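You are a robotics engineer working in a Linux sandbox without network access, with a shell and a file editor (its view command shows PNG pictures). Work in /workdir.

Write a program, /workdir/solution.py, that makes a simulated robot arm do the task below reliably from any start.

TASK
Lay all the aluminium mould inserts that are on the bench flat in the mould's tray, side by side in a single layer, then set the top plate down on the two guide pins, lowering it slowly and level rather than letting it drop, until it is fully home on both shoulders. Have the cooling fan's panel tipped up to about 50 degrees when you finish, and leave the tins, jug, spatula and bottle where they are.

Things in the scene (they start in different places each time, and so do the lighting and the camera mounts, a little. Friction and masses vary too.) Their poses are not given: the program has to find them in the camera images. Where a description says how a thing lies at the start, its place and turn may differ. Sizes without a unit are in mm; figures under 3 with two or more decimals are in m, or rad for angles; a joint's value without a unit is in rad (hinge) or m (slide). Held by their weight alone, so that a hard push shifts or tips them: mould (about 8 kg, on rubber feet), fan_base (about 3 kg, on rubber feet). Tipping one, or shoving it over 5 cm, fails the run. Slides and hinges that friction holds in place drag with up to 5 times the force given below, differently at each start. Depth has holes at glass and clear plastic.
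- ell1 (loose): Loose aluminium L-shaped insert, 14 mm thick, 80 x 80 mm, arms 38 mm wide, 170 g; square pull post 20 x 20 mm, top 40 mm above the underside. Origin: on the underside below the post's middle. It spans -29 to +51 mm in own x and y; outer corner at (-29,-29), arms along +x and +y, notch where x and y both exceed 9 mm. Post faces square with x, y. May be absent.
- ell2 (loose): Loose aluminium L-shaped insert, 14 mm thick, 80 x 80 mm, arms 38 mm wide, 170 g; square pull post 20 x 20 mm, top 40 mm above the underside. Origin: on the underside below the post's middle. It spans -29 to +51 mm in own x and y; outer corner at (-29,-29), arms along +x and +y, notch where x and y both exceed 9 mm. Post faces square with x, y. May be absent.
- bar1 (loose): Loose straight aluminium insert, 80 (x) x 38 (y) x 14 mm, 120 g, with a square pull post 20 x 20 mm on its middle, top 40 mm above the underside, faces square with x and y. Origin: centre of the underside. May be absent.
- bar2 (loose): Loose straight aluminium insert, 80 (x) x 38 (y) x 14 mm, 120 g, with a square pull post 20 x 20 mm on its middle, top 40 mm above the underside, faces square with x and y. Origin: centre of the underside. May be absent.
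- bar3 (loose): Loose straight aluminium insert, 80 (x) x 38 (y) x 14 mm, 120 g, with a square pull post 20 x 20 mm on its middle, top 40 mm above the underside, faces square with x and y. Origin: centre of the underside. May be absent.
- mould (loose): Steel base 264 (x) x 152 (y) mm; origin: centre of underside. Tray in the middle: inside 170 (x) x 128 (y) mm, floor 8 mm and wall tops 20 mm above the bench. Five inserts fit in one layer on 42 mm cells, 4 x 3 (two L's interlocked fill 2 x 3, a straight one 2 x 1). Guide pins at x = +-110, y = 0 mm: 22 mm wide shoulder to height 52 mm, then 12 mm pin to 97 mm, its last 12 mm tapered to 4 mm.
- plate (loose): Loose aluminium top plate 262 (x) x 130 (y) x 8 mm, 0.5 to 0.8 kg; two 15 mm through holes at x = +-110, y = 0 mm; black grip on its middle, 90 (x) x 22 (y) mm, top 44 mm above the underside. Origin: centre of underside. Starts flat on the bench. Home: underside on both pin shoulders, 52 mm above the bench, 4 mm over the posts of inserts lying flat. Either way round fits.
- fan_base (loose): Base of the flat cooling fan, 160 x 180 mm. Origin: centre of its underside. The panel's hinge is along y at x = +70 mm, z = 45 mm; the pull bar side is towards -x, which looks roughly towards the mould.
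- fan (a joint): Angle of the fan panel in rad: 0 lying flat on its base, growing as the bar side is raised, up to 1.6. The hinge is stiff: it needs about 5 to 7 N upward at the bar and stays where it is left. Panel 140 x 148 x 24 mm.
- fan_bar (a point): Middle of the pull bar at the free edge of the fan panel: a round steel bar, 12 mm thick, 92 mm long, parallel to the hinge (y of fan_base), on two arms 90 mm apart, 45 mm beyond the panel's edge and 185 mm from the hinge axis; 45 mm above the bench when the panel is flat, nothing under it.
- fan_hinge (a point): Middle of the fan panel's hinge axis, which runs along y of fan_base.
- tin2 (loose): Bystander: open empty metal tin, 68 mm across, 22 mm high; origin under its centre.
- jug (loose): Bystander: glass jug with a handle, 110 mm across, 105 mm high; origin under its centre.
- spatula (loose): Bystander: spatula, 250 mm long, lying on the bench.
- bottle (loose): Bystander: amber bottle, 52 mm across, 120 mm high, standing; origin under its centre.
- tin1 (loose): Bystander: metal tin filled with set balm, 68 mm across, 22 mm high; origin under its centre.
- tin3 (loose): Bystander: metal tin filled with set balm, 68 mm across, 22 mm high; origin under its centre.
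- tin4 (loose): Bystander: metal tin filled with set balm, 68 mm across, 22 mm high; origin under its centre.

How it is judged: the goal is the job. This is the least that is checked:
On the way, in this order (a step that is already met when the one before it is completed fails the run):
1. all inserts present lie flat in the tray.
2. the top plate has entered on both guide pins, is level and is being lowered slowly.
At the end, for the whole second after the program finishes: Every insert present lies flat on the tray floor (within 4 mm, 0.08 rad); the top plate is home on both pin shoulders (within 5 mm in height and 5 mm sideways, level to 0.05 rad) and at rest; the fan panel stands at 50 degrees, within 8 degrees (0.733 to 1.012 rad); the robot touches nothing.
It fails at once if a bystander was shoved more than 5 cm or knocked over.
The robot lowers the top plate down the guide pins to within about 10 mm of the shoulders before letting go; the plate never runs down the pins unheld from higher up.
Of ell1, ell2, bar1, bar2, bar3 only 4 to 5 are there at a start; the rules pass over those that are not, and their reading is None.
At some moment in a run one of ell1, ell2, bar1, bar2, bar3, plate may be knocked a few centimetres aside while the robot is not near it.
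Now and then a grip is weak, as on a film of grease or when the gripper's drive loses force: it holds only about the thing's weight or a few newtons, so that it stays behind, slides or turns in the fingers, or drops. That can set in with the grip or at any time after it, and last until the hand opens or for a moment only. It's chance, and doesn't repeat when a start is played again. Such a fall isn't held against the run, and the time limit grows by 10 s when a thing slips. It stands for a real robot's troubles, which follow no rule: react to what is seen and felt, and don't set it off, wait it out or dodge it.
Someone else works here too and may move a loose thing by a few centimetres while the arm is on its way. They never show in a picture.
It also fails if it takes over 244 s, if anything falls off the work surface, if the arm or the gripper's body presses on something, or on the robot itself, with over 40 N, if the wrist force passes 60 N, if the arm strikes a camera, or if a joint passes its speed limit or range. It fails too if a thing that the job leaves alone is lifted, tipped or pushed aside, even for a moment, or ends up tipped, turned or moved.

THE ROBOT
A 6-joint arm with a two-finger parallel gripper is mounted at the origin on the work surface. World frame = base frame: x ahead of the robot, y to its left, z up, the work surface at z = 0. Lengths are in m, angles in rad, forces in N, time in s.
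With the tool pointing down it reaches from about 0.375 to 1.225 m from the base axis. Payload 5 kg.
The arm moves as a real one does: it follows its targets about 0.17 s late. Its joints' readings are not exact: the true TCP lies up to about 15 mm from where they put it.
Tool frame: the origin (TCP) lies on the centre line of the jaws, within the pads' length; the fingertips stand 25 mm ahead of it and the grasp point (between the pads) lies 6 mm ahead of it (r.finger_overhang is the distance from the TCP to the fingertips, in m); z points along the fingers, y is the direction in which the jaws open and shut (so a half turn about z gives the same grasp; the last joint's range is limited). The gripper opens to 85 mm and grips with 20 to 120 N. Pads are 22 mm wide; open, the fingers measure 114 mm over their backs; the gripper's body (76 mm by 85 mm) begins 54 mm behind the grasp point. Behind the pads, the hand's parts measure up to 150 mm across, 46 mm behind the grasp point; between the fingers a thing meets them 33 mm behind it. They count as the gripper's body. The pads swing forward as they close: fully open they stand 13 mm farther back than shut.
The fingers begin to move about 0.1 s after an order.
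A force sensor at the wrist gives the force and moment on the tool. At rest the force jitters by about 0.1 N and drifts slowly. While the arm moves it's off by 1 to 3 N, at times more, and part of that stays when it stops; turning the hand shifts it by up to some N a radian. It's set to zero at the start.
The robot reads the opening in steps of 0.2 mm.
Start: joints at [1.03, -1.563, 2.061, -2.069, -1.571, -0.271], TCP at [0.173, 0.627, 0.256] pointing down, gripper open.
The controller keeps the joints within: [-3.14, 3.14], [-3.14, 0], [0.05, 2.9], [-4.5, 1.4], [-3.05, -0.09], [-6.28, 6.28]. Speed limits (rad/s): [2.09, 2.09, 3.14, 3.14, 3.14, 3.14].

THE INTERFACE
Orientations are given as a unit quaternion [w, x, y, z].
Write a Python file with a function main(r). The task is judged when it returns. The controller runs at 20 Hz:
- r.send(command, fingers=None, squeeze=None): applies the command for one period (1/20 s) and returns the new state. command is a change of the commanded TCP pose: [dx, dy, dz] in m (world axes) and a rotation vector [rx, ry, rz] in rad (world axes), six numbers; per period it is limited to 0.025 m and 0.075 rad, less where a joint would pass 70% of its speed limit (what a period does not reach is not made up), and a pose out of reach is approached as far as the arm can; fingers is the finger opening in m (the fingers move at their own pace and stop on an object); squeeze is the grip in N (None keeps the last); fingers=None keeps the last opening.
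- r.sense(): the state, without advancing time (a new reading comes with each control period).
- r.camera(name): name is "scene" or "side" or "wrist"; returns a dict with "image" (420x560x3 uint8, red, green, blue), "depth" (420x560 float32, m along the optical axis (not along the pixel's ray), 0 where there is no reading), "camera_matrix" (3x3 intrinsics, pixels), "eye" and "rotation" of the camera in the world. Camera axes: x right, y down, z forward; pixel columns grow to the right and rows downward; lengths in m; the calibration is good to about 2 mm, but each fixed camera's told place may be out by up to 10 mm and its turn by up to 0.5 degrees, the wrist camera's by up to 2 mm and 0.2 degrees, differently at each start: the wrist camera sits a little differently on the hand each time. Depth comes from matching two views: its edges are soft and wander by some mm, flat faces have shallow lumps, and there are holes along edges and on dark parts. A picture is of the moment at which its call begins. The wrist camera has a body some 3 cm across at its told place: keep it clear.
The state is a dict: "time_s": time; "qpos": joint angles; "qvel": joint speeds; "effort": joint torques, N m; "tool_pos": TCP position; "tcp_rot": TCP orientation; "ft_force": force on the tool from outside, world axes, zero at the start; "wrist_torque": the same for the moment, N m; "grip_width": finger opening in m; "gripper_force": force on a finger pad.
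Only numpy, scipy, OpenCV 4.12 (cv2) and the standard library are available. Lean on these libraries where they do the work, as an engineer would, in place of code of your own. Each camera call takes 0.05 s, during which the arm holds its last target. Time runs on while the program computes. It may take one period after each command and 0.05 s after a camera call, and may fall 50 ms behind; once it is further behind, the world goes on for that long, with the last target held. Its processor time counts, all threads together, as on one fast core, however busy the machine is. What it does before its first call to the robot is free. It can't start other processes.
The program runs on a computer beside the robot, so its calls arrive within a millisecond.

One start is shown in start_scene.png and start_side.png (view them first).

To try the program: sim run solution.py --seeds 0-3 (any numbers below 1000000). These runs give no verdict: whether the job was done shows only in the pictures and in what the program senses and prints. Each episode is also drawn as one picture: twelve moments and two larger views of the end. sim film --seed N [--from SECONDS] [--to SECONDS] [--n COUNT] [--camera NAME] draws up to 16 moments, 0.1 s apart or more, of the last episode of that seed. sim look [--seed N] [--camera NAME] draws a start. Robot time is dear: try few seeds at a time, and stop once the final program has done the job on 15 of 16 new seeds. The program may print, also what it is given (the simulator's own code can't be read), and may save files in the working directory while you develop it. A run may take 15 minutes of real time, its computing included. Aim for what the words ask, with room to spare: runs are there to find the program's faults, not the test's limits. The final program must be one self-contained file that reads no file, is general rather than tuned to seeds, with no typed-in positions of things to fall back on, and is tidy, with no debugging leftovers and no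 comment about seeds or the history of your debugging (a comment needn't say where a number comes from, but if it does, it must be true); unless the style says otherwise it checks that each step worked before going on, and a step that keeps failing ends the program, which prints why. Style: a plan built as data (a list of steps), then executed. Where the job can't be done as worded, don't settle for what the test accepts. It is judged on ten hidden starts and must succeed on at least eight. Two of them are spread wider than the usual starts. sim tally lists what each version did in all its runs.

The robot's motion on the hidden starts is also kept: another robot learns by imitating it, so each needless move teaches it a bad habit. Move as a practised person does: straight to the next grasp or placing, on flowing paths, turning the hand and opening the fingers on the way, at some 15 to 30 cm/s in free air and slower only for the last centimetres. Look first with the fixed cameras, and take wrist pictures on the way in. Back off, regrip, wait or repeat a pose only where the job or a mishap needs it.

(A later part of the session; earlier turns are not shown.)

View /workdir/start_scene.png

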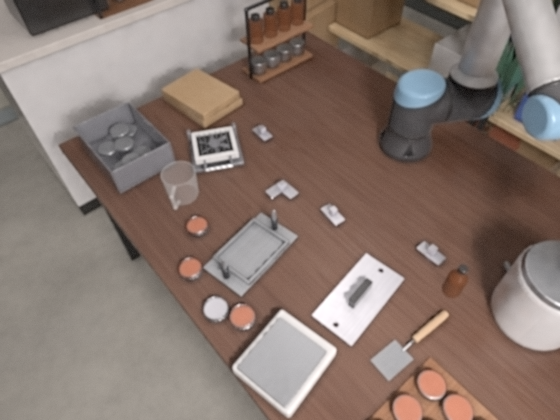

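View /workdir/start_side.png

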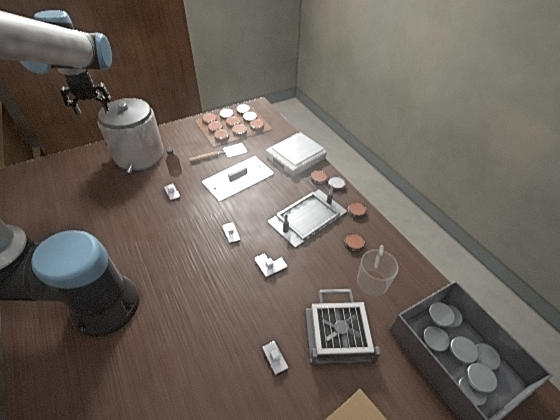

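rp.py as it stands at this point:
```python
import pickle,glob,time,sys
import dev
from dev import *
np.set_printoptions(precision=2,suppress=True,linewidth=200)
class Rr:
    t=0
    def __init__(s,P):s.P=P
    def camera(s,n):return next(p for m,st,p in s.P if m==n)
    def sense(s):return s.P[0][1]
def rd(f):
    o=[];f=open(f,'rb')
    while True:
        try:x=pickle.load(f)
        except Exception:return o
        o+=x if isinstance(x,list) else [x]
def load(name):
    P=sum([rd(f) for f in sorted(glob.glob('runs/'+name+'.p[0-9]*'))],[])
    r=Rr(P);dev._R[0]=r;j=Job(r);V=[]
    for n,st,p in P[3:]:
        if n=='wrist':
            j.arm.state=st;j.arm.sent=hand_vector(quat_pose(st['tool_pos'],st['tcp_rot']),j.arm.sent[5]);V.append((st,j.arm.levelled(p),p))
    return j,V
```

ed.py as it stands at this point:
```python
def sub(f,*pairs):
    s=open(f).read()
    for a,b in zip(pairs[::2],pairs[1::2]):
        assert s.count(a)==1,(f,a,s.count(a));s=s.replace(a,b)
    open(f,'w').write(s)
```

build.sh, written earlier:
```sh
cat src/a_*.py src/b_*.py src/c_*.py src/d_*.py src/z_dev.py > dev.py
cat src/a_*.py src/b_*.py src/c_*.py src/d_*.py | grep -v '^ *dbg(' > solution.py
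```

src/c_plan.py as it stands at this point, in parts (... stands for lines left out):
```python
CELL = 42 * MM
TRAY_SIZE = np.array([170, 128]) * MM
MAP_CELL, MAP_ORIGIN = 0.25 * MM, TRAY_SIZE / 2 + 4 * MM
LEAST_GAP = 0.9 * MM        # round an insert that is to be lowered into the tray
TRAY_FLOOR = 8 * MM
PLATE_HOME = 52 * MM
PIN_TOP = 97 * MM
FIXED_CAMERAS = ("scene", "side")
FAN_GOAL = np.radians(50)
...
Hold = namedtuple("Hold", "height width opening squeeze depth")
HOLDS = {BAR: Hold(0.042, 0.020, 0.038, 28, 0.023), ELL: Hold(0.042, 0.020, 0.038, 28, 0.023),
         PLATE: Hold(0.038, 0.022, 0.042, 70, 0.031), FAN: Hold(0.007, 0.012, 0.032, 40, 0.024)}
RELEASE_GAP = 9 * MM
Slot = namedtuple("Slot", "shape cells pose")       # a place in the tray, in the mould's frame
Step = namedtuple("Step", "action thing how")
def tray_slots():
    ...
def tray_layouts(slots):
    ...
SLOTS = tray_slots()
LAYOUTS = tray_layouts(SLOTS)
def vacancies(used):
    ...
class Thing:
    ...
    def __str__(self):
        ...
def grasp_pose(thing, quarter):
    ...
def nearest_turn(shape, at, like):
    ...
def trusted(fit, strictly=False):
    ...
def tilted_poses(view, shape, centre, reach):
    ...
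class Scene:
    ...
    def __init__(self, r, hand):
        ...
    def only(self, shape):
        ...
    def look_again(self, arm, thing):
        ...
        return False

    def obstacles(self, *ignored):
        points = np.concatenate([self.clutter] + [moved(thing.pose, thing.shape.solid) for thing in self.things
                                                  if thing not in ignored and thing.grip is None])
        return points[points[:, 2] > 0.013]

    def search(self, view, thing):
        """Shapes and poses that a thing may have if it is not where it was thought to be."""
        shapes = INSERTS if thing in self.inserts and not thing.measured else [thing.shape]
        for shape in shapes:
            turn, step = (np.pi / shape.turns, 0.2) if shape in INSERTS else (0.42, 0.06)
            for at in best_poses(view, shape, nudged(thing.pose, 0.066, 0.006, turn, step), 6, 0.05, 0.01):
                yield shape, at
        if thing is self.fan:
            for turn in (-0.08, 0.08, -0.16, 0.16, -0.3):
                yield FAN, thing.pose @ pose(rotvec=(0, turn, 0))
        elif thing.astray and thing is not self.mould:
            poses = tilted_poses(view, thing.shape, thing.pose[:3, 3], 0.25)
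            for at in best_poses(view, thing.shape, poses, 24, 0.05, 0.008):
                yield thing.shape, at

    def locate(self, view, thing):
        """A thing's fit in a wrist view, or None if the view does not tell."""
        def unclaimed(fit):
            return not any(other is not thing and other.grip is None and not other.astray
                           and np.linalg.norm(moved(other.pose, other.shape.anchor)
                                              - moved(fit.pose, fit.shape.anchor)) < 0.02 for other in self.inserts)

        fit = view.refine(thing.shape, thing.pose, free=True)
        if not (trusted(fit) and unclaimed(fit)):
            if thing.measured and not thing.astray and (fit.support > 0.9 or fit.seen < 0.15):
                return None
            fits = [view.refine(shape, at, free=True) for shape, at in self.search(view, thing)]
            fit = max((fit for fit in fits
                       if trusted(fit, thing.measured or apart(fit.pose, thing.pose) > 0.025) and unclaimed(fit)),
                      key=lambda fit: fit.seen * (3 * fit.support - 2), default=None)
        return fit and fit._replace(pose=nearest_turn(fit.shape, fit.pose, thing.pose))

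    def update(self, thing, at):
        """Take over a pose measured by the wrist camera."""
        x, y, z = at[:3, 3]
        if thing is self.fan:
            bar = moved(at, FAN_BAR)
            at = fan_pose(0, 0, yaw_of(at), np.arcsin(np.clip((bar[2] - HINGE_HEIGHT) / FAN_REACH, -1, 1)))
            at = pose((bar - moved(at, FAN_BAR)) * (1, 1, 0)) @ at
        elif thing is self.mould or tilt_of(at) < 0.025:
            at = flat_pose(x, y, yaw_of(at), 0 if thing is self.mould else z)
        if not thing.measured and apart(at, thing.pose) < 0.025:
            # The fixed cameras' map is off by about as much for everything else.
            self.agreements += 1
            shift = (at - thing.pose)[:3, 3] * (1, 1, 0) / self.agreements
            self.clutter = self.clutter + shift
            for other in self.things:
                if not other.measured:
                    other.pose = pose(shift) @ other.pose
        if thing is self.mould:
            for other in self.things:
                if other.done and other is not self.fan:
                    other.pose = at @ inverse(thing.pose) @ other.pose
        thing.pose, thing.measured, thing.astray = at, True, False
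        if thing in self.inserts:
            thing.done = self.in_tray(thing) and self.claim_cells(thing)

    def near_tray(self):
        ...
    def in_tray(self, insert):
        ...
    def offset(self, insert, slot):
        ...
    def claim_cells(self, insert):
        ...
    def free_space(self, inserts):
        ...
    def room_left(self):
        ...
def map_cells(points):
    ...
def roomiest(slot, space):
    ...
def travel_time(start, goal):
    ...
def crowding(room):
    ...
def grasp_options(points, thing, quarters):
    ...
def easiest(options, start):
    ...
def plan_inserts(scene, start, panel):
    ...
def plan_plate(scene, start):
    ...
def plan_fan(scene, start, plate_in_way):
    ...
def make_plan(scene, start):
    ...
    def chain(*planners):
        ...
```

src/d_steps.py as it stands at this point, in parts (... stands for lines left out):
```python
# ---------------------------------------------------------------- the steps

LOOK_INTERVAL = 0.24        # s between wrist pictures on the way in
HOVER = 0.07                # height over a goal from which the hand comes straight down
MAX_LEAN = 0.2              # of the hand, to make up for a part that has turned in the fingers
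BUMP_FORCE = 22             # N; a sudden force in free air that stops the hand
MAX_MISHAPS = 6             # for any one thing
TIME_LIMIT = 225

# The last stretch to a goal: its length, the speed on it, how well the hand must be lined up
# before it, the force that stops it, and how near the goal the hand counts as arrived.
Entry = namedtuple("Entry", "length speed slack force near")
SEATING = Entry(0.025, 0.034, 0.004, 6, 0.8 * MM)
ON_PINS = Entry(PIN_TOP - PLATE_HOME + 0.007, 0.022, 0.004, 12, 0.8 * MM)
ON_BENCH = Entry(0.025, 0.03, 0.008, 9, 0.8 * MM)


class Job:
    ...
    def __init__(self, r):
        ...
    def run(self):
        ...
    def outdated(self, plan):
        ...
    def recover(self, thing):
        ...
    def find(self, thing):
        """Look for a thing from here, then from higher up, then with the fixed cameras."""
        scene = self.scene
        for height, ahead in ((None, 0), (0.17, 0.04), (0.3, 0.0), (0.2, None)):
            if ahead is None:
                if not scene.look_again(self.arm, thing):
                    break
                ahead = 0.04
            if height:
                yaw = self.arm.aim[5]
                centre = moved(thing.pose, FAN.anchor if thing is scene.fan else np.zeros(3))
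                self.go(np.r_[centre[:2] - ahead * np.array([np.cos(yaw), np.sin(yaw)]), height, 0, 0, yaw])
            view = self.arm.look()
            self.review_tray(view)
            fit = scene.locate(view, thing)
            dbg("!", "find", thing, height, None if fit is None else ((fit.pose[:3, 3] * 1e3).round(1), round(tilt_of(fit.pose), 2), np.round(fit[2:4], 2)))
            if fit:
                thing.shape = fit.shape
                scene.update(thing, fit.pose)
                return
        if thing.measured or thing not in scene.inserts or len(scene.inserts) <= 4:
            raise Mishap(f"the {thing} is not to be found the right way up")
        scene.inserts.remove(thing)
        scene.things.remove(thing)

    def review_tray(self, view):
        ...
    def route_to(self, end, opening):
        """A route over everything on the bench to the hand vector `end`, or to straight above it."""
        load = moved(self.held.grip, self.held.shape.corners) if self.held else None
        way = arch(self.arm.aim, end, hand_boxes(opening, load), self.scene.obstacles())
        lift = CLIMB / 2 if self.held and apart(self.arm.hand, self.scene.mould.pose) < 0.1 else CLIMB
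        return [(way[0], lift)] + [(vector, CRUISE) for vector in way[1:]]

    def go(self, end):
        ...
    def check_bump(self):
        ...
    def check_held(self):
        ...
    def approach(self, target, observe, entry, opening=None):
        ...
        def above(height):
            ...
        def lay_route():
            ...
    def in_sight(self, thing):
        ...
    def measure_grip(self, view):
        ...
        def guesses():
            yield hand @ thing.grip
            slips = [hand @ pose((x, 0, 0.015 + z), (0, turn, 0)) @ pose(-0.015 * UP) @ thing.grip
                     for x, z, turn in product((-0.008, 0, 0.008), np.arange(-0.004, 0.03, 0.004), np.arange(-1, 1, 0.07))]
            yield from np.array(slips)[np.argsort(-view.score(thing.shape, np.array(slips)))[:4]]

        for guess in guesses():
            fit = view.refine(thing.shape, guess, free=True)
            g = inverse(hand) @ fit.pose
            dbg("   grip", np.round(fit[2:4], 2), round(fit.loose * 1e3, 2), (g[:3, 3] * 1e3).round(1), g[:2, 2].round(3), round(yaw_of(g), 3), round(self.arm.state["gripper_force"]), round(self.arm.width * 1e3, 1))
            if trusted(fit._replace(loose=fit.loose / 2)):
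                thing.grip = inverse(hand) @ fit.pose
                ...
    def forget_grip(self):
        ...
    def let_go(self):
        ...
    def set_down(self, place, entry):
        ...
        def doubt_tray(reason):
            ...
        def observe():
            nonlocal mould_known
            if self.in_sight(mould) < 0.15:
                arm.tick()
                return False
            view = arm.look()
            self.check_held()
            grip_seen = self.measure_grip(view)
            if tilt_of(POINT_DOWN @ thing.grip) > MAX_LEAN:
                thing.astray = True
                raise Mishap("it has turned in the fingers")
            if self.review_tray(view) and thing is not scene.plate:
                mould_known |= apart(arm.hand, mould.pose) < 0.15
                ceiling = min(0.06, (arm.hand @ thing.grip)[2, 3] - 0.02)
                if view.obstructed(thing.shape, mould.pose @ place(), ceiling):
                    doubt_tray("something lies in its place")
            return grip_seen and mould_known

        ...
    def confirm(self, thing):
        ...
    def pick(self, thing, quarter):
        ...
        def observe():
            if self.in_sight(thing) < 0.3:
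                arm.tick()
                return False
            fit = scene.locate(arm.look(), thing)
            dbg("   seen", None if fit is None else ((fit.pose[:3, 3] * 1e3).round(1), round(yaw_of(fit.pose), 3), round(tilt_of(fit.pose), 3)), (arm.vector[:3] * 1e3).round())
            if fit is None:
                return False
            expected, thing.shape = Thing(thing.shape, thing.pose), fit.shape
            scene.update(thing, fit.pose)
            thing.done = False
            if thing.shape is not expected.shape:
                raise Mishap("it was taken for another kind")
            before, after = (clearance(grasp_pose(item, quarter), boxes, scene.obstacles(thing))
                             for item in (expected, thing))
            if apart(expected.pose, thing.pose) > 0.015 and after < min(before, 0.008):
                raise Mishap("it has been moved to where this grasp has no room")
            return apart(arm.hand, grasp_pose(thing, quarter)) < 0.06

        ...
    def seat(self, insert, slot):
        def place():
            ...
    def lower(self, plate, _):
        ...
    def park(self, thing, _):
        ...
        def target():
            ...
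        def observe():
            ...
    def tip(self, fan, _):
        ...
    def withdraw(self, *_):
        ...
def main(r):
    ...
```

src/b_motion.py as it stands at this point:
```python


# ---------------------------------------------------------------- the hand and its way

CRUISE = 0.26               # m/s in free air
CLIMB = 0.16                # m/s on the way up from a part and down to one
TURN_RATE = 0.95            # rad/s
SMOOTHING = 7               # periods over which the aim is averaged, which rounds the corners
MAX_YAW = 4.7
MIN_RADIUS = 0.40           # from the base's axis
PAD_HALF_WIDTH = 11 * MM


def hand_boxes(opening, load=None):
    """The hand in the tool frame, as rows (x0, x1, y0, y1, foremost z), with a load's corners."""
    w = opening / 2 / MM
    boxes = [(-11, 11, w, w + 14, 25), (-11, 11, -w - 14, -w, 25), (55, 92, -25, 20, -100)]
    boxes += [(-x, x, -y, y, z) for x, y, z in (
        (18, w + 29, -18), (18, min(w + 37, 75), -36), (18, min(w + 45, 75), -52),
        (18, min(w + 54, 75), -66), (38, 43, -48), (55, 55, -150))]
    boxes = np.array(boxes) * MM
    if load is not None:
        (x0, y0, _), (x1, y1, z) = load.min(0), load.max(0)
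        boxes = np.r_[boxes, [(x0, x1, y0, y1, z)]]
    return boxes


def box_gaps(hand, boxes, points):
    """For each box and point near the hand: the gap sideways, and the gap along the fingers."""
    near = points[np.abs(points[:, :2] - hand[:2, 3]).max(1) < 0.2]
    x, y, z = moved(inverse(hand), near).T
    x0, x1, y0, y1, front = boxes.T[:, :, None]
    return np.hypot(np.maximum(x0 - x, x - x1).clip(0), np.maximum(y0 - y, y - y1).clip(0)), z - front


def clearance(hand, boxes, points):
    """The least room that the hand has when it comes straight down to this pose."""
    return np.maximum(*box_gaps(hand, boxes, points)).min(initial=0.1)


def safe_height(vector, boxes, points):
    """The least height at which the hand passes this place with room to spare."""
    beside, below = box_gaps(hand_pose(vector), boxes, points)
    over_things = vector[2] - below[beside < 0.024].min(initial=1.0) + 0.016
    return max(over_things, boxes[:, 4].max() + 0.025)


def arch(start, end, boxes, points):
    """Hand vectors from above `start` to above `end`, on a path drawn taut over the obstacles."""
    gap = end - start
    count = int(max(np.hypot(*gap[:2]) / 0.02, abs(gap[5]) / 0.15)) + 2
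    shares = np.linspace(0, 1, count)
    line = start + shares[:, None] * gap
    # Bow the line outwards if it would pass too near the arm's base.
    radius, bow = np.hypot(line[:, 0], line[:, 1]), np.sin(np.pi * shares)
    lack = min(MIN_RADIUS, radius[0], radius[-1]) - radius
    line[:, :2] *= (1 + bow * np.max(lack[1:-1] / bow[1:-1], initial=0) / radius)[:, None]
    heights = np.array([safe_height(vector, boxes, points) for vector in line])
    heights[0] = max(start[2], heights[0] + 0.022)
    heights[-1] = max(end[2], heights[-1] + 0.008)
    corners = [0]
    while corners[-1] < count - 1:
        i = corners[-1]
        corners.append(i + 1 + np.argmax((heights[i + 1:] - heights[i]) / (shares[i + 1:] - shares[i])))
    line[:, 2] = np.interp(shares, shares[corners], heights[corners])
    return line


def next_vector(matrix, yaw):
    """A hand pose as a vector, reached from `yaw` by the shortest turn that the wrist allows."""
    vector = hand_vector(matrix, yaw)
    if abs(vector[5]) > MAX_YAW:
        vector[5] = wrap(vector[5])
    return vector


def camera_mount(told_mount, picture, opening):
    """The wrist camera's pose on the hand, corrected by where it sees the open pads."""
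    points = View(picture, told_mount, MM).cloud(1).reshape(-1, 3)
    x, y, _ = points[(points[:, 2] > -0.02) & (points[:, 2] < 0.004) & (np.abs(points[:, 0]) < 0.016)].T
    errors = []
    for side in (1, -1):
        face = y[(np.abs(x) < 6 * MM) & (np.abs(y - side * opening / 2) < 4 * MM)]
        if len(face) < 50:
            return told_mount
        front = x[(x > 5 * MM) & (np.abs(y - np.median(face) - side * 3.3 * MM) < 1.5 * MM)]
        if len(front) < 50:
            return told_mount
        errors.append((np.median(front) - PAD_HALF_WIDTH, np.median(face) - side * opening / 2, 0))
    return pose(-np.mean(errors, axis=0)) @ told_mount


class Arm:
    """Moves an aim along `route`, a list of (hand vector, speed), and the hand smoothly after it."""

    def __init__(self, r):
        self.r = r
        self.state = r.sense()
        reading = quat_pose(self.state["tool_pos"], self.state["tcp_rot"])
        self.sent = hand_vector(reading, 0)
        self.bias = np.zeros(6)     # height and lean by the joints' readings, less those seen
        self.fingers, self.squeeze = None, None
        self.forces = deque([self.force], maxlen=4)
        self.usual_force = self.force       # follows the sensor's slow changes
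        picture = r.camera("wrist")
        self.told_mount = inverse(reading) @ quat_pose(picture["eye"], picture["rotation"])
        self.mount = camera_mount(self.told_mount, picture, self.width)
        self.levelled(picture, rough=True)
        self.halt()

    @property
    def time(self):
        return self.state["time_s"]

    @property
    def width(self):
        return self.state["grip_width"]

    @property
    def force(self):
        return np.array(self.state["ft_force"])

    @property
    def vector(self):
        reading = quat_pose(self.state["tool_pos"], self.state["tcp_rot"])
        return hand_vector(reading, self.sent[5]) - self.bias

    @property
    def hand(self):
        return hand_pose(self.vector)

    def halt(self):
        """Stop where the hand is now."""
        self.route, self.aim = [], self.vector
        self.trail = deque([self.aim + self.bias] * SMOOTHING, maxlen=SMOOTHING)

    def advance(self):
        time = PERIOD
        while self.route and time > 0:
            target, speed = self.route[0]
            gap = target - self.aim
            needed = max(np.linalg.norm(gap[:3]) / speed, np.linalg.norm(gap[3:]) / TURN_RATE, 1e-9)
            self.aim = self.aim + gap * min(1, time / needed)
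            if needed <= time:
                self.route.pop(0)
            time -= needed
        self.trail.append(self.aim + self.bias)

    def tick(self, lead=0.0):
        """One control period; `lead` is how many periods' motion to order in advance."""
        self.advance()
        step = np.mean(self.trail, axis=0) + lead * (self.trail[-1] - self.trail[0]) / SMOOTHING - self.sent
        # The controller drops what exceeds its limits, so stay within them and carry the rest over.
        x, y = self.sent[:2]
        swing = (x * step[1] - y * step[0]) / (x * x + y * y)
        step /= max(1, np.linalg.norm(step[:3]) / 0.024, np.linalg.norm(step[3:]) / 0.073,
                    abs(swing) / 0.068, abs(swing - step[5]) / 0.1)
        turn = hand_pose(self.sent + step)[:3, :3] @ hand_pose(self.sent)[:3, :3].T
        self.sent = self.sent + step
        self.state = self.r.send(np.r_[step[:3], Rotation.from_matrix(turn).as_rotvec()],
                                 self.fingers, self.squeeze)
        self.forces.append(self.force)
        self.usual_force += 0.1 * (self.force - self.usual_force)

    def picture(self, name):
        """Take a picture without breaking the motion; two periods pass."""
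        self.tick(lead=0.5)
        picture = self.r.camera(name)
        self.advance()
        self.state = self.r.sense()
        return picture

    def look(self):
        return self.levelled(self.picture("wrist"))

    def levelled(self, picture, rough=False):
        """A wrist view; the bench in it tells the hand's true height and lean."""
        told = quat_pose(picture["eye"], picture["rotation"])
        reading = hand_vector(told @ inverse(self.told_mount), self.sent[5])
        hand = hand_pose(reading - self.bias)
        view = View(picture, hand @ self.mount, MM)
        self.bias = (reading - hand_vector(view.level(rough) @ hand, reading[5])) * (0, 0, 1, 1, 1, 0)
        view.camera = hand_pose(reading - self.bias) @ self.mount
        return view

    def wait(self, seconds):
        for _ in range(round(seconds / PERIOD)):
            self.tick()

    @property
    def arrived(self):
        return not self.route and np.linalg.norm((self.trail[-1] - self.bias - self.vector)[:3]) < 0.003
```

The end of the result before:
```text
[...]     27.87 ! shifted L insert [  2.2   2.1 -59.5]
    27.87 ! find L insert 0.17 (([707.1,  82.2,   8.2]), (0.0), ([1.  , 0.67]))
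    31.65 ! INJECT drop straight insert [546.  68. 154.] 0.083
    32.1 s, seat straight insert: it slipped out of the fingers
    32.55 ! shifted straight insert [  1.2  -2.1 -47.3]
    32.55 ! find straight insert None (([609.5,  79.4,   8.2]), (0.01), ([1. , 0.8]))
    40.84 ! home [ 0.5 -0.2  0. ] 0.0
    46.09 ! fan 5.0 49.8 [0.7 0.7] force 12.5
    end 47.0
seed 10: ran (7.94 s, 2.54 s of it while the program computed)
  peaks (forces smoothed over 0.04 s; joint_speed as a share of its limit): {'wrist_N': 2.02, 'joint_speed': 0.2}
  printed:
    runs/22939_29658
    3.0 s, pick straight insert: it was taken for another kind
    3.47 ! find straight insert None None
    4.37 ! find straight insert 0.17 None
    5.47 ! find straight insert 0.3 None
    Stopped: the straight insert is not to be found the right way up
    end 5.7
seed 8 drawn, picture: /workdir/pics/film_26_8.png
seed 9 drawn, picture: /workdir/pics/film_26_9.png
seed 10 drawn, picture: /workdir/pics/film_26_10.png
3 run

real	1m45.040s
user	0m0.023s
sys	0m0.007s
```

```bash
cd /workdir; cat runs/22939_29658.log; grep -E 'step|!' runs/22939_29654.log;  cat > t6.py <<'E'
from rp import *
j,V=load('22939_29658');ims=[]
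for s,v,p in V[:8]:
    ims.append(cv2.resize(p['image'][...,::-1],(420,315)))
    for t in j.scene.inserts:
        j.arm.state=s
        if j.in_sight(t)>.3:
            for sh,at in [(t.shape,t.pose)]+list(j.scene.search(v,t)):
                f=v.refine(sh,at,True);print(s['time_s'],sh.name,np.array([f.support,f.seen,f.loose*1e3]),f.pose[:3,3]*1e3,round(yaw_of(f.pose),2),round(tilt_of(f.pose),2)) if f.support>.6 else 0
cv2.imwrite('pics/h.png',np.hstack(ims[:4]))
E
python3 t6.py | head -40
```

View /workdir/pics/h.png

View /workdir/pics/film_26_8.png

```text
0.15 merit fan 2.18 [ 0.493 -0.457]
0.15 merit plate 2.13 [0.586 0.216]
0.15 merit mould 1.62 [ 0.614 -0.091]
0.15 merit L insert 2.05 [0.33  0.371]
0.15 merit straight insert 2.04 [ 0.318 -0.301]
0.15 merit straight insert 1.86 [ 0.42  -0.032]
0.15 merit straight insert 1.65 [0.485 0.075]
0.15 merit straight insert 0.65 [0.773 0.346]
0.15 step pick L insert 3
1.41    seen None [173. 626. 265.]
1.67    seen None [176. 621. 271.]
1.93    seen None [192. 597. 270.]
2.20    seen None [215. 559. 253.]
2.47    seen None [239. 520. 229.]
2.73    seen None [263. 482. 202.]
3.00    seen (([323. , 365.6,   0.1]), (3.062), (0.01)) [286. 444. 175.]
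3.47    mould None
3.47 ! find straight insert None None
4.37    mould None
4.37 ! find straight insert 0.17 None
5.47    mould None
5.47 ! find straight insert 0.3 None
5.67 merit fan 2.18 [ 0.492 -0.456]
5.67 merit plate 2.08 [0.586 0.215]
5.67 merit mould 1.57 [ 0.614 -0.092]
5.67 merit straight insert 2.15 [ 0.317 -0.302]
5.67 merit L insert 2.12 [0.331 0.371]
5.67 merit straight insert 1.81 [ 0.419 -0.033]
5.67 merit straight insert 1.76 [0.487 0.078]
5.67 merit straight insert 0.95 [ 0.774 -0.528]
0.15 step pick straight insert 3
4.58 step seat straight insert 
6.68 ! INJECT drop straight insert [552.  63. 116.] 0.098
7.10 ! find mould None (([662.8, -18.3,   0.4]), (0.0), ([1.  , 0.35]))
7.10 step seat straight insert 
7.65 ! shifted straight insert [ -0.5  -9.2 -41.7]
7.65 ! find straight insert None (([607.5,  -2.2,  14.9]), (0.16), ([1.  , 0.74]))
7.65 step pick straight insert 1
10.44 step seat straight insert 
11.59 ! INJECT drop straight insert [555. -75. 155.] 0.075
12.44 ! shifted straight insert [  6.7   1.8 -52.8]
12.44 ! find straight insert None (([630.9, -64.4,   8.1]), (0.0), ([1.  , 0.76]))
12.44 step pick straight insert 3
15.39 step seat straight insert 
16.99 ! INJECT drop straight insert [663.  38. 117.] 0.05
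17.24 ! shifted straight insert [ 1.9 10.7 -0.2]
17.34 ! shifted straight insert [67.6 92.5  7.8]
17.34 ! find mould None (([662.2, -18.4,   0.2]), (0.0), ([1.  , 0.38]))
17.34 step seat straight insert 
18.03 ! shifted straight insert [-14.3   1.6  -5.4]
18.03 ! shifted straight insert [-7.1 -0.1  0.5]
18.03 ! find straight insert None None
19.35 ! shifted straight insert [-61.2 -51.7 -29.3]
19.35 ! find straight insert 0.17 (([638.5, -23.2,   8.2]), (0.0), ([1.  , 0.81]))
19.35 step pick straight insert 3
21.59 step seat straight insert 
24.64 ! seated straight insert 3.1
24.64 step pick straight insert 3
26.80 step seat straight insert 
30.05 ! seated straight insert 1.3
30.05 step pick L insert 1
32.90 step seat L insert 
35.65 ! INJECT drop L insert [713. -47. 153.] 0.01
36.10 ! find mould None (([662.7, -18.1,   0.4]), (0.0), ([0.98, 0.32]))
36.10 step seat L insert 
36.62 ! shifted L insert [  1.8  -1.7 -29.8]
36.62 ! find L insert None (([721.7, -44.9,   8.3]), (0.0), ([1.  , 0.58]))
36.62 step pick plate 0
39.91 step lower plate 
44.76 ! home [ 0.1 -0.1  0.3] 0.0
44.76 step pick fan 3
47.31 step tip fan 
49.46 ! fan 1.6 50.0 [0.6 1.4] force 12.5
49.46 step withdraw None 
1.3583 L insert [1.   0.02 2.98] [331.24 370.79  -0.01] 3.02 0.02
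2.15 straight insert [1.   0.22 2.46] [323.99 365.2    1.94] 3.07 0.12
2.15 straight insert [0.62 0.22 2.45] [335.99 364.97   0.09] 3.07 0.01
2.15 straight insert [1.   0.13 2.24] [305.58 366.58   1.9 ] 3.07 0.1
2.15 L insert [1.   0.18 2.09] [312.34 356.26   2.03] -1.64 0.07
2.4167 straight insert [0.8  0.28 1.32] [323.28 365.3    0.6 ] 3.09 0.02
2.4167 straight insert [1.   0.19 1.22] [343.01 343.11   0.67] -1.62 0.02
2.4167 L insert [0.91 0.17 1.19] [352.35 331.43   2.34] -0.05 0.06
2.6833 straight insert [0.92 0.24 0.99] [323.29 365.47   0.17] 3.06 0.01
2.6833 straight insert [0.92 0.24 1.  ] [323.32 365.57   0.22] 3.06 0.01
2.6833 straight insert [0.93 0.26 1.15] [342.34 342.86   0.92] -1.66 0.03
2.6833 straight insert [1.   0.11 2.24] [342.06 335.27   0.02] -1.66 0.01
2.6833 L insert [1.   0.2  1.01] [333.55 354.61   0.24] 3.06 0.01
2.95 straight insert [0.96 0.5  0.61] [322.96 365.59   0.06] 3.06 0.01
2.95 straight insert [1.   0.22 1.41] [341.63 343.13   0.37] -1.66 0.01
2.95 L insert [1.   0.41 0.57] [333.1  354.74   0.21] 3.06 0.01
3.4167 L insert [0.98 0.7  0.28] [332.6  354.47   0.03] 3.06 0.0
```

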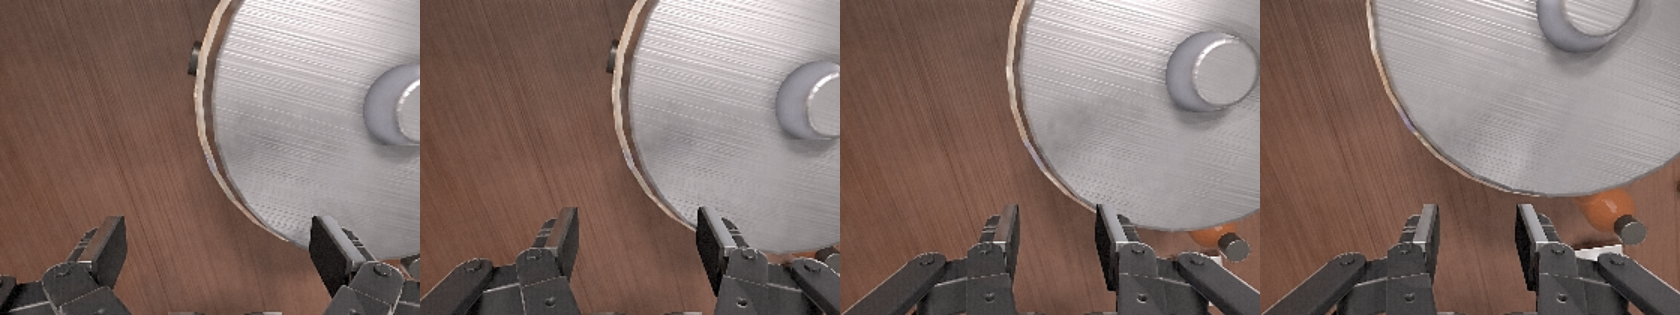

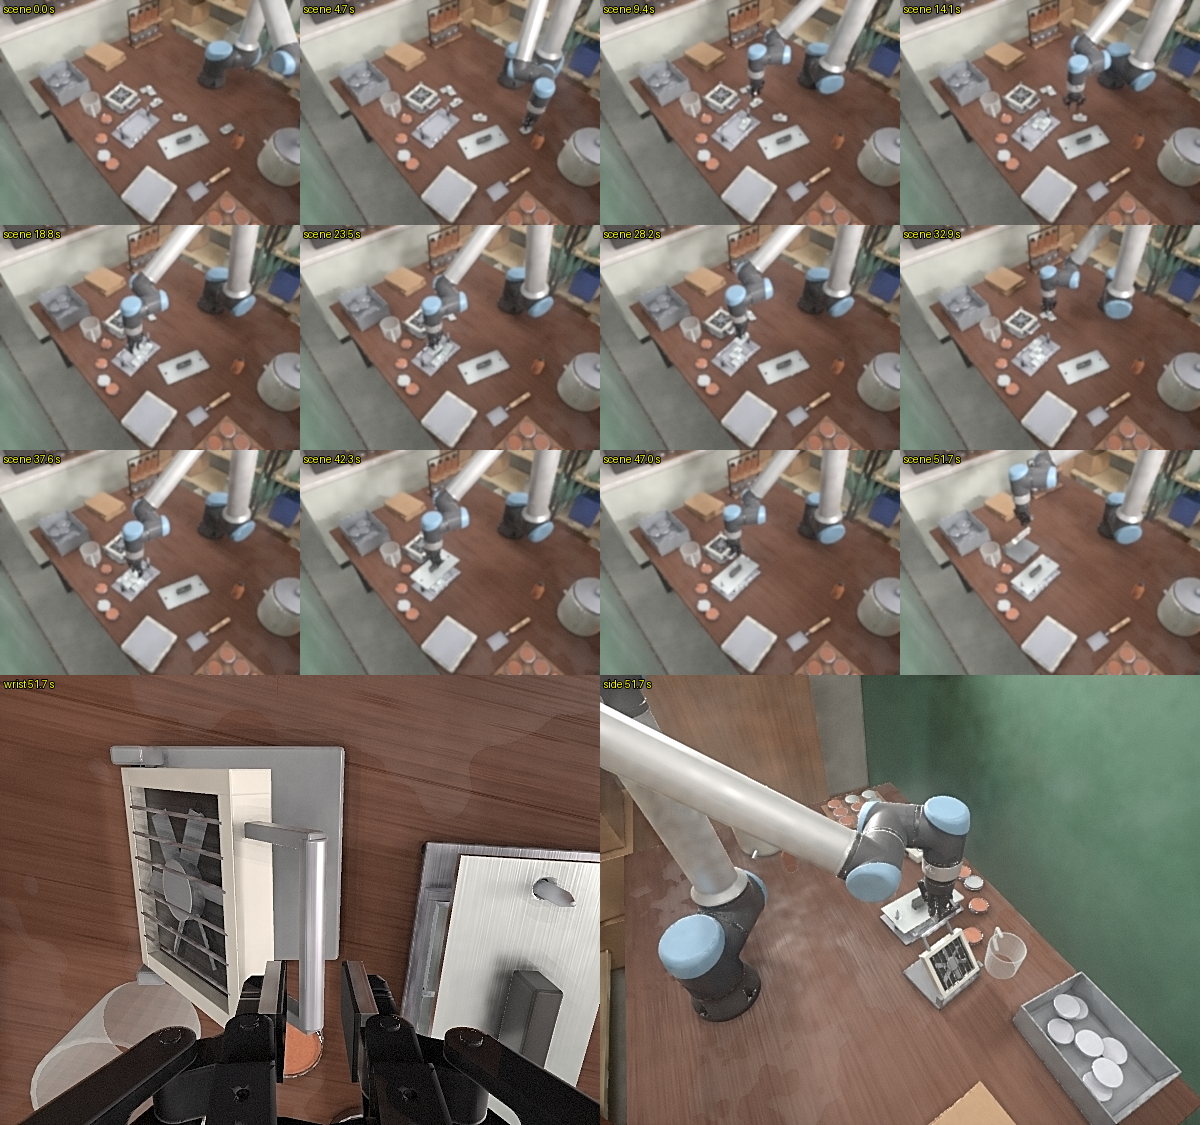

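```bash
cd /workdir; python3 - <<'E'
from ed import sub
s=open('src/c_plan.py').read()
a=s.index('    def search(');b=s.index('    def update(')
s=s[:a]+'''    def search(self, view, thing):
        """Fits that a thing may have if it is not where it was thought to be."""
        shape = thing.shape
        turn, step = (np.pi / shape.turns, 0.2) if shape in INSERTS else (0.42, 0.06)
        guesses = best_poses(view, shape, nudged(thing.pose, 0.066, 0.006, turn, step), 6, 0.05, 0.01)
        if shape is FAN:
            guesses += [thing.pose @ pose(rotvec=(0, angle, 0)) for angle in (-0.08, 0.08, -0.16, 0.16, -0.3)]
        elif thing.astray and shape is not MOULD:
            guesses += best_poses(view, shape, tilted_poses(view, shape, thing.pose[:3, 3], 0.25), 24, 0.05, 0.008)
        return [view.refine(shape, at, free=True) for at in guesses]

    def locate(self, view, thing):
        """A thing's fit in a wrist view, or None if the view does not tell."""
        def credible(fit, fresh):
            near = apart(fit.pose, thing.pose) < 0.025
            if not trusted(fit, strictly=fresh and (thing.measured or not near)):
                return False
            if fit.shape not in INSERTS:
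                return True
            # Part of an insert could be part of any: a new find must show its post, and nobody else's.
            post = moved(fit.pose, fit.shape.anchor)
            error = view.heights(fit.pose, fit.shape.anchor[None])[0] - fit.shape.anchor[2]
            return (not fresh or abs(error) < 3 * MM) and all(
                np.linalg.norm(moved(other.pose, other.shape.anchor) - post) > 0.02
                for other in self.inserts if other is not thing and other.grip is None and not other.astray)

        fit = view.refine(thing.shape, thing.pose, free=True)
        tracked = thing.measured and not thing.astray
        if not credible(fit, fresh=not tracked and thing.shape in INSERTS):
            if tracked and (fit.support > 0.9 or fit.seen < 0.15):
                return None
            fit = max((fit for fit in self.search(view, thing) if credible(fit, fresh=True)),
                      key=lambda fit: fit.seen * (3 * fit.support - 2), default=None)
        return fit and fit._replace(pose=nearest_turn(fit.shape, fit.pose, thing.pose))

'''+s[b:]
open('src/c_plan.py','w').write(s)
sub('src/d_steps.py',
'''            fit = scene.locate(view, thing)
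            dbg("!", "find"''','''            fit = scene.locate(view, thing)
            if fit is None and height and thing in scene.inserts and not thing.measured:
                # The fixed cameras may have taken it for the other kind.
                other = Thing(ELL if thing.shape is BAR else BAR, thing.pose)
                fit = max((fit for fit in scene.search(view, other) if trusted(fit, strictly=True) and fit.seen > 0.8
                           and apart(fit.pose, thing.pose) < 0.03), key=lambda fit: fit.support, default=None)
            dbg("!", "find"''',
'''            expected, thing.shape = Thing(thing.shape, thing.pose), fit.shape
''','''            expected = Thing(thing.shape, thing.pose)
''','''            if thing.shape is not expected.shape:
                raise Mishap("it was taken for another kind")
''','',
'''            grip_seen = self.measure_grip(view)
''','''            if not self.measure_grip(view):
                return False
''',"return grip_seen and mould_known","return mould_known",
'''            if trusted(fit._replace(loose=fit.loose / 2)):
''','''            between_pads = moved(inverse(hand) @ fit.pose, thing.shape.anchor)[2] < FINGERTIP
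            if trusted(fit._replace(loose=fit.loose / 2)) and between_pads:
''',
'''        way = arch(self.arm.aim, end, hand_boxes(opening, load), self.scene.obstacles())
''','''        points, mould = self.scene.obstacles(), self.scene.mould
        if not mould.measured:
            points = np.r_[points, moved(mould.pose, ROUND_PINS)]
        way = arch(self.arm.aim, end, hand_boxes(opening, load), points)
''',"self.scene.mould.pose) < 0.1 else","mould.pose) < 0.1 else",
"TIME_LIMIT = 225\n","TIME_LIMIT = 225\n# The pins are given a wide berth until the wrist camera has seen where they stand.\nROUND_PINS = np.array([(*point * MM, PIN_TOP) for x in (-110, 110) for point in disc(50, x)])\n")
sub('src/b_motion.py',"PAD_HALF_WIDTH = 11 * MM\n","PAD_HALF_WIDTH = 11 * MM\nFINGERTIP = 25 * MM\n")
E
sh build.sh; (cat dev.py; echo "KINDS=('plate',);RANGE=(0.003,0.16)"; cat src/y_drop.py) > drop.py; time sim run drop.py --seeds 10-13
```

```text
seed 10: ran (47.39 s, 1.34 s of it while the program computed)
  peaks (forces smoothed over 0.04 s; joint_speed as a share of its limit): {'wrist_N': 13.45, 'joint_speed': 0.33}; upsets: ['bar2 knocked at 15.5 s']
  printed:
    runs/23091_16815
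    19.73 ! shifted straight insert [ 2.6 -0.8 -0.1]
    32.63 ! INJECT drop plate [601.  14. 142.] 0.129
    33.1 s, lower plate: it slipped out of the fingers
    33.53 ! shifted straight insert [-0.2 -2.6 -0. ]
    33.53 ! shifted straight insert [-1.8 -6.1 -0. ]
    33.53 ! find plate None (([615.6,  27.6,  10.4]), (0.16), ([0.86, 0.54]))
    40.24 ! home [ 0.3 -0.1  0.1] 0.0
    45.19 ! fan 5.2 49.7 [0.  0.5] force 11.7
    end 46.1
seed 11: ran (63.33 s, 1.98 s of it while the program computed)
  peaks (forces smoothed over 0.04 s; joint_speed as a share of its limit): {'wrist_N': 13.25, 'joint_speed': 0.53}; upsets: ['bar3 knocked at 20.9 s']
  printed:
    runs/23091_16816
    4.8 s, seat straight insert: it slipped out of the fingers
    5.24 ! find straight insert None (([274.3, 329.7,   0.1]), (0.0), ([1.  , 0.93]))
    21.98 ! shifted straight insert [49.9 13.3  0.1]
    22.0 s, seat straight insert: another insert has been knocked into its place
    49.31 ! INJECT drop plate [622. -26. 145.] 0.025
    49.8 s, lower plate: it slipped out of the fingers
    50.16 ! find plate None (([623.3, -28.5,  52.3]), (0.02), ([1.  , 0.61]))
    56.03 ! home [ 0.3 -0.   0.1] 0.0
    61.13 ! fan 9.1 50.0 [1.1 1.1] force 12.8
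    end 62.0
seed 12: ran (47.33 s, 1.28 s of it while the program computed)
  peaks (forces smoothed over 0.04 s; joint_speed as a share of its limit): {'wrist_N': 13.18, 'joint_speed': 0.46}; upsets: ['ell2 knocked at 13.6 s']
  printed:
    runs/23091_16818
    27.50 ! shifted L insert [-2.1  0.1 -0.1]
    33.50 ! INJECT drop plate [635.  70. 151.] 0.073
    34.0 s, lower plate: it slipped out of the fingers
    34.35 ! find plate None (([661.9,   3.8,  52.3]), (0.04), ([1.  , 0.61]))
    40.18 ! home [-0.4  0.1 -0.2] 0.0
    45.13 ! fan 1.1 49.6 [ 1.2 -0.2] force 11.2
    end 46.0
seed 13: ran (46.29 s, 1.34 s of it while the program computed)
  peaks (forces smoothed over 0.04 s; joint_speed as a share of its limit): {'wrist_N': 11.38, 'joint_speed': 0.31}; upsets: ['ell1 was moved 32 mm at 3.1 s', 'ell1 knocked at 43.4 s']
  printed:
    runs/23091_16820
    32.72 ! INJECT drop plate [626. -34. 144.] 0.05
    33.2 s, lower plate: it slipped out of the fingers
    33.57 ! find plate None (([627.9, -37.6,  52.2]), (0.0), ([0.97, 0.61]))
    39.49 ! home [ 0.3 -0.1  0.2] 0.0
    44.09 ! fan 10.8 49.9 [0.5 0.7] force 11.5
    end 45.0
seed 10 drawn, picture: /workdir/pics/film_30_10.png
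seed 11 drawn, picture: /workdir/pics/film_30_11.png
seed 12 drawn, picture: /workdir/pics/film_30_12.png
seed 13 drawn, picture: /workdir/pics/film_30_13.png
4 run

real	2m24.543s
user	0m0.030s
sys	0m0.004s
```

View /workdir/pics/film_30_11.png

```bash
cd /workdir; grep -E 'step|!' runs/23091_16816.log; awk '$1>33 && $1<41' runs/23091_16815.log | cut -c1-130; cat > mv.py <<'E'
from rp import *
import sys
L=rd('runs/'+sys.argv[1]+'.pkl');t=np.array([s['time_s'] for *_,s in L]);P=np.array([s['tool_pos'] for *_,s in L])
yaw=np.unwrap([yaw_of(quat_pose((0,0,0),s['tcp_rot'])) for *_,s in L]);w=np.array([s['grip_width'] for *_,s in L])
v=np.linalg.norm(np.diff(P,axis=0),axis=1)/np.diff(t)
im=np.full((900,1900,3),255,'u1');T=float(sys.argv[2]) if len(sys.argv)>2 else t[-1]
def pl(x,y,y0,sc,c):cv2.polylines(im,[np.int32(np.c_[x/T*1880+10,y0-y*sc])],False,c,1,cv2.LINE_AA)
for k in range(0,int(T)+1):cv2.line(im,(int(k/T*1880+10),0),(int(k/T*1880+10),900),(230,)*3);cv2.putText(im,str(k),(int(k/T*1880+10),895),0,.35,(0,0,0))
for y in(0,.1,.2,.3):
    for y0 in(280,580):cv2.line(im,(0,int(y0-y*850)),(1900,int(y0-y*850)),(200,)*3)
pl(t[1:],v,280,850,(200,0,0));pl(t,P[:,2],580,850,(0,130,0));pl(t,w,580,850,(0,0,220));pl(t,yaw,740,35,(130,0,130))
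cv2.imwrite('pics/h.png',im)
E
python3 mv.py 22771_10867
```

View /workdir/pics/h.png

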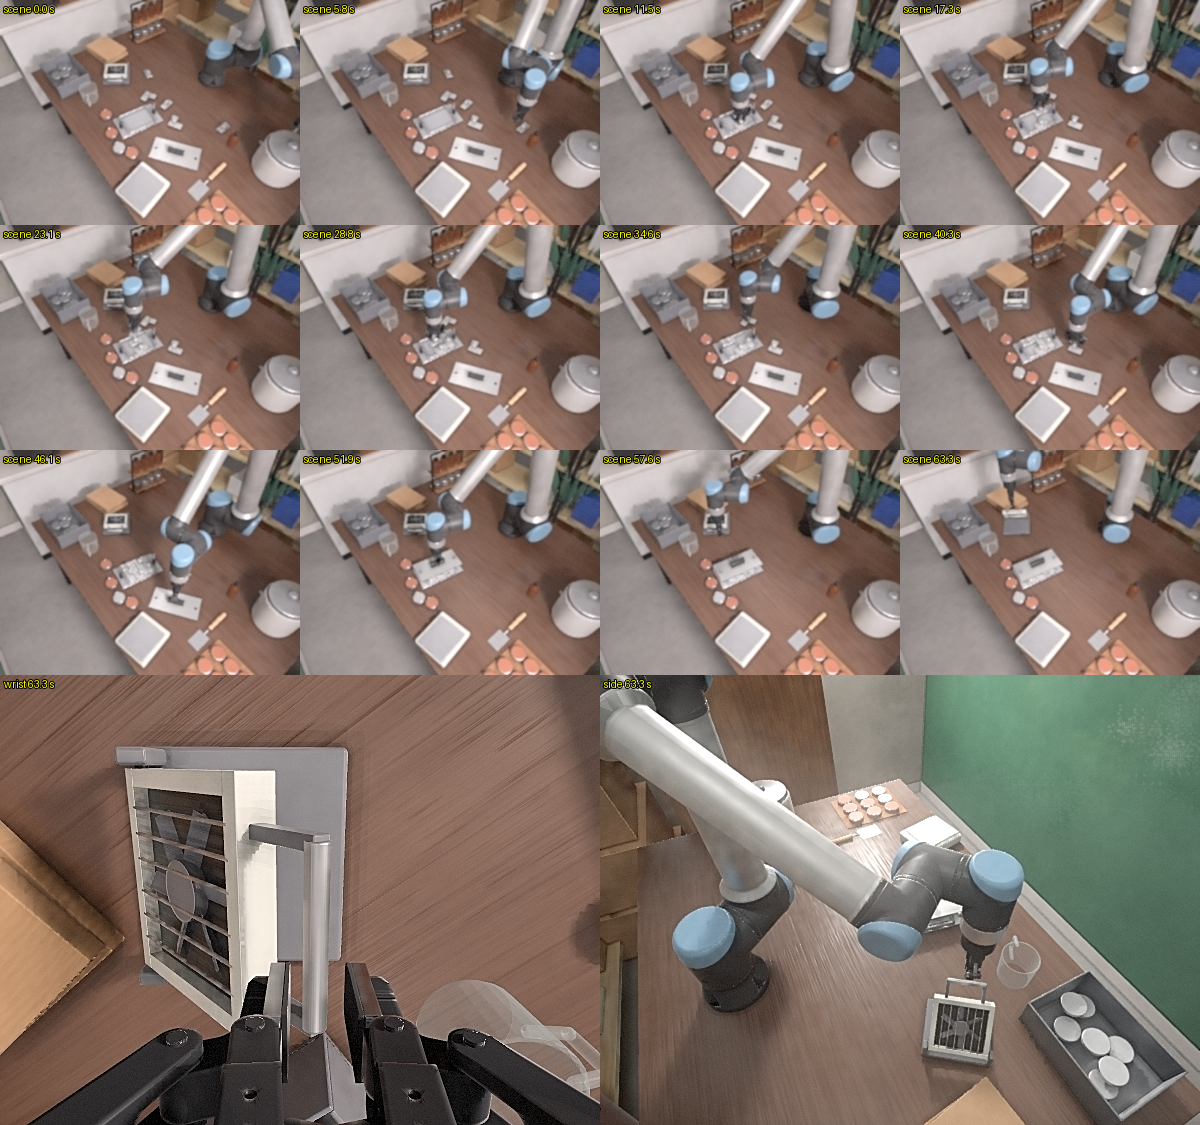

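```text
0.15 step pick straight insert 1
4.34 step seat straight insert 
5.24 ! find straight insert None (([274.3, 329.7,   0.1]), (0.0), ([1.  , 0.93]))
5.24 step pick straight insert 1
7.13 step seat straight insert 
11.23 step pick straight insert 1
13.88 step seat straight insert 
16.88 step pick straight insert 1
20.13 step seat straight insert 
21.98 ! shifted straight insert [49.9 13.3  0.1]
21.98 step seat straight insert 
25.81 step pick straight insert 1
29.31 step seat straight insert 
32.31 step pick L insert 1
34.91 step seat L insert 
38.21 step pick L insert 1
40.86 step seat L insert 
44.16 step pick plate 0
47.31 step lower plate 
49.31 ! INJECT drop plate [622. -26. 145.] 0.025
50.16 ! find plate None (([623.3, -28.5,  52.3]), (0.02), ([1.  , 0.61]))
50.16 step pick plate 0
51.88 step lower plate 
56.03 ! home [ 0.3 -0.   0.1] 0.0
56.03 step pick fan 3
59.23 step tip fan 
61.13 ! fan 9.1 50.0 [1.1 1.1] force 12.8
61.13 step withdraw None 
33.53    mould (([ 611.2, -108.8,    0.2]), (-0.1997), ([ 612., -108.,  143.]))
33.53 ! shifted straight insert [-0.2 -2.6 -0. ]
33.53 ! shifted straight insert [-1.8 -6.1 -0. ]
33.53 ! find plate None (([615.6,  27.6,  10.4]), (0.16), ([0.86, 0.54]))
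33.53 step pick plate 2
33.89    seen (([615.6,  27.7,  10.4]), (3.025), (0.161)) [ 612. -104.  142.]
34.14    seen (([615.2,  27.4,  10.4]), (3.027), (0.16)) [614. -69. 136.]
34.39    seen (([615.3,  27.3,  10.4]), (3.025), (0.161)) [616.  -9. 125.]
34.64    seen (([616.2,  27. ,  10.3]), (3.026), (0.161)) [617.  33. 106.]
34.89    seen (([616.2,  27. ,  10.3]), (3.025), (0.162)) [617.  39.  86.]
35.84 step lower plate 
36.19    grip [0.92 0.37] 0.49 [-1.3 -0.1 38.5] [-0.     0.001] -3.14 69 21.0
36.19    mould None
36.44    grip [0.92 0.36] 0.49 [-1.3 -0.1 38.5] [-0.     0.001] 3.141 69 21.0
36.44    mould None
36.69    grip [0.88 0.39] 0.49 [-1.3 -0.2 38.5] [0.    0.001] 3.141 69 21.0
36.69    mould (([ 611.3, -108.9,    0.6]), (-0.2009), ([616.,  -8., 130.]))
36.94    grip [0.86 0.4 ] 0.49 [-1.4 -0.1 38.5] [-0.     0.002] 3.142 69 21.0
36.94    mould None
37.19    grip [0.88 0.38] 0.49 [-1.3 -0.1 38.5] [-0.001  0.001] -3.141 69 21.0
37.19    mould None
40.24    confirm [1.   0.46] 0.49 [ 610.9 -108.6   52.1] 0.0
40.24 ! home [ 0.3 -0.1  0.1] 0.0
40.24 step pick fan 1
```

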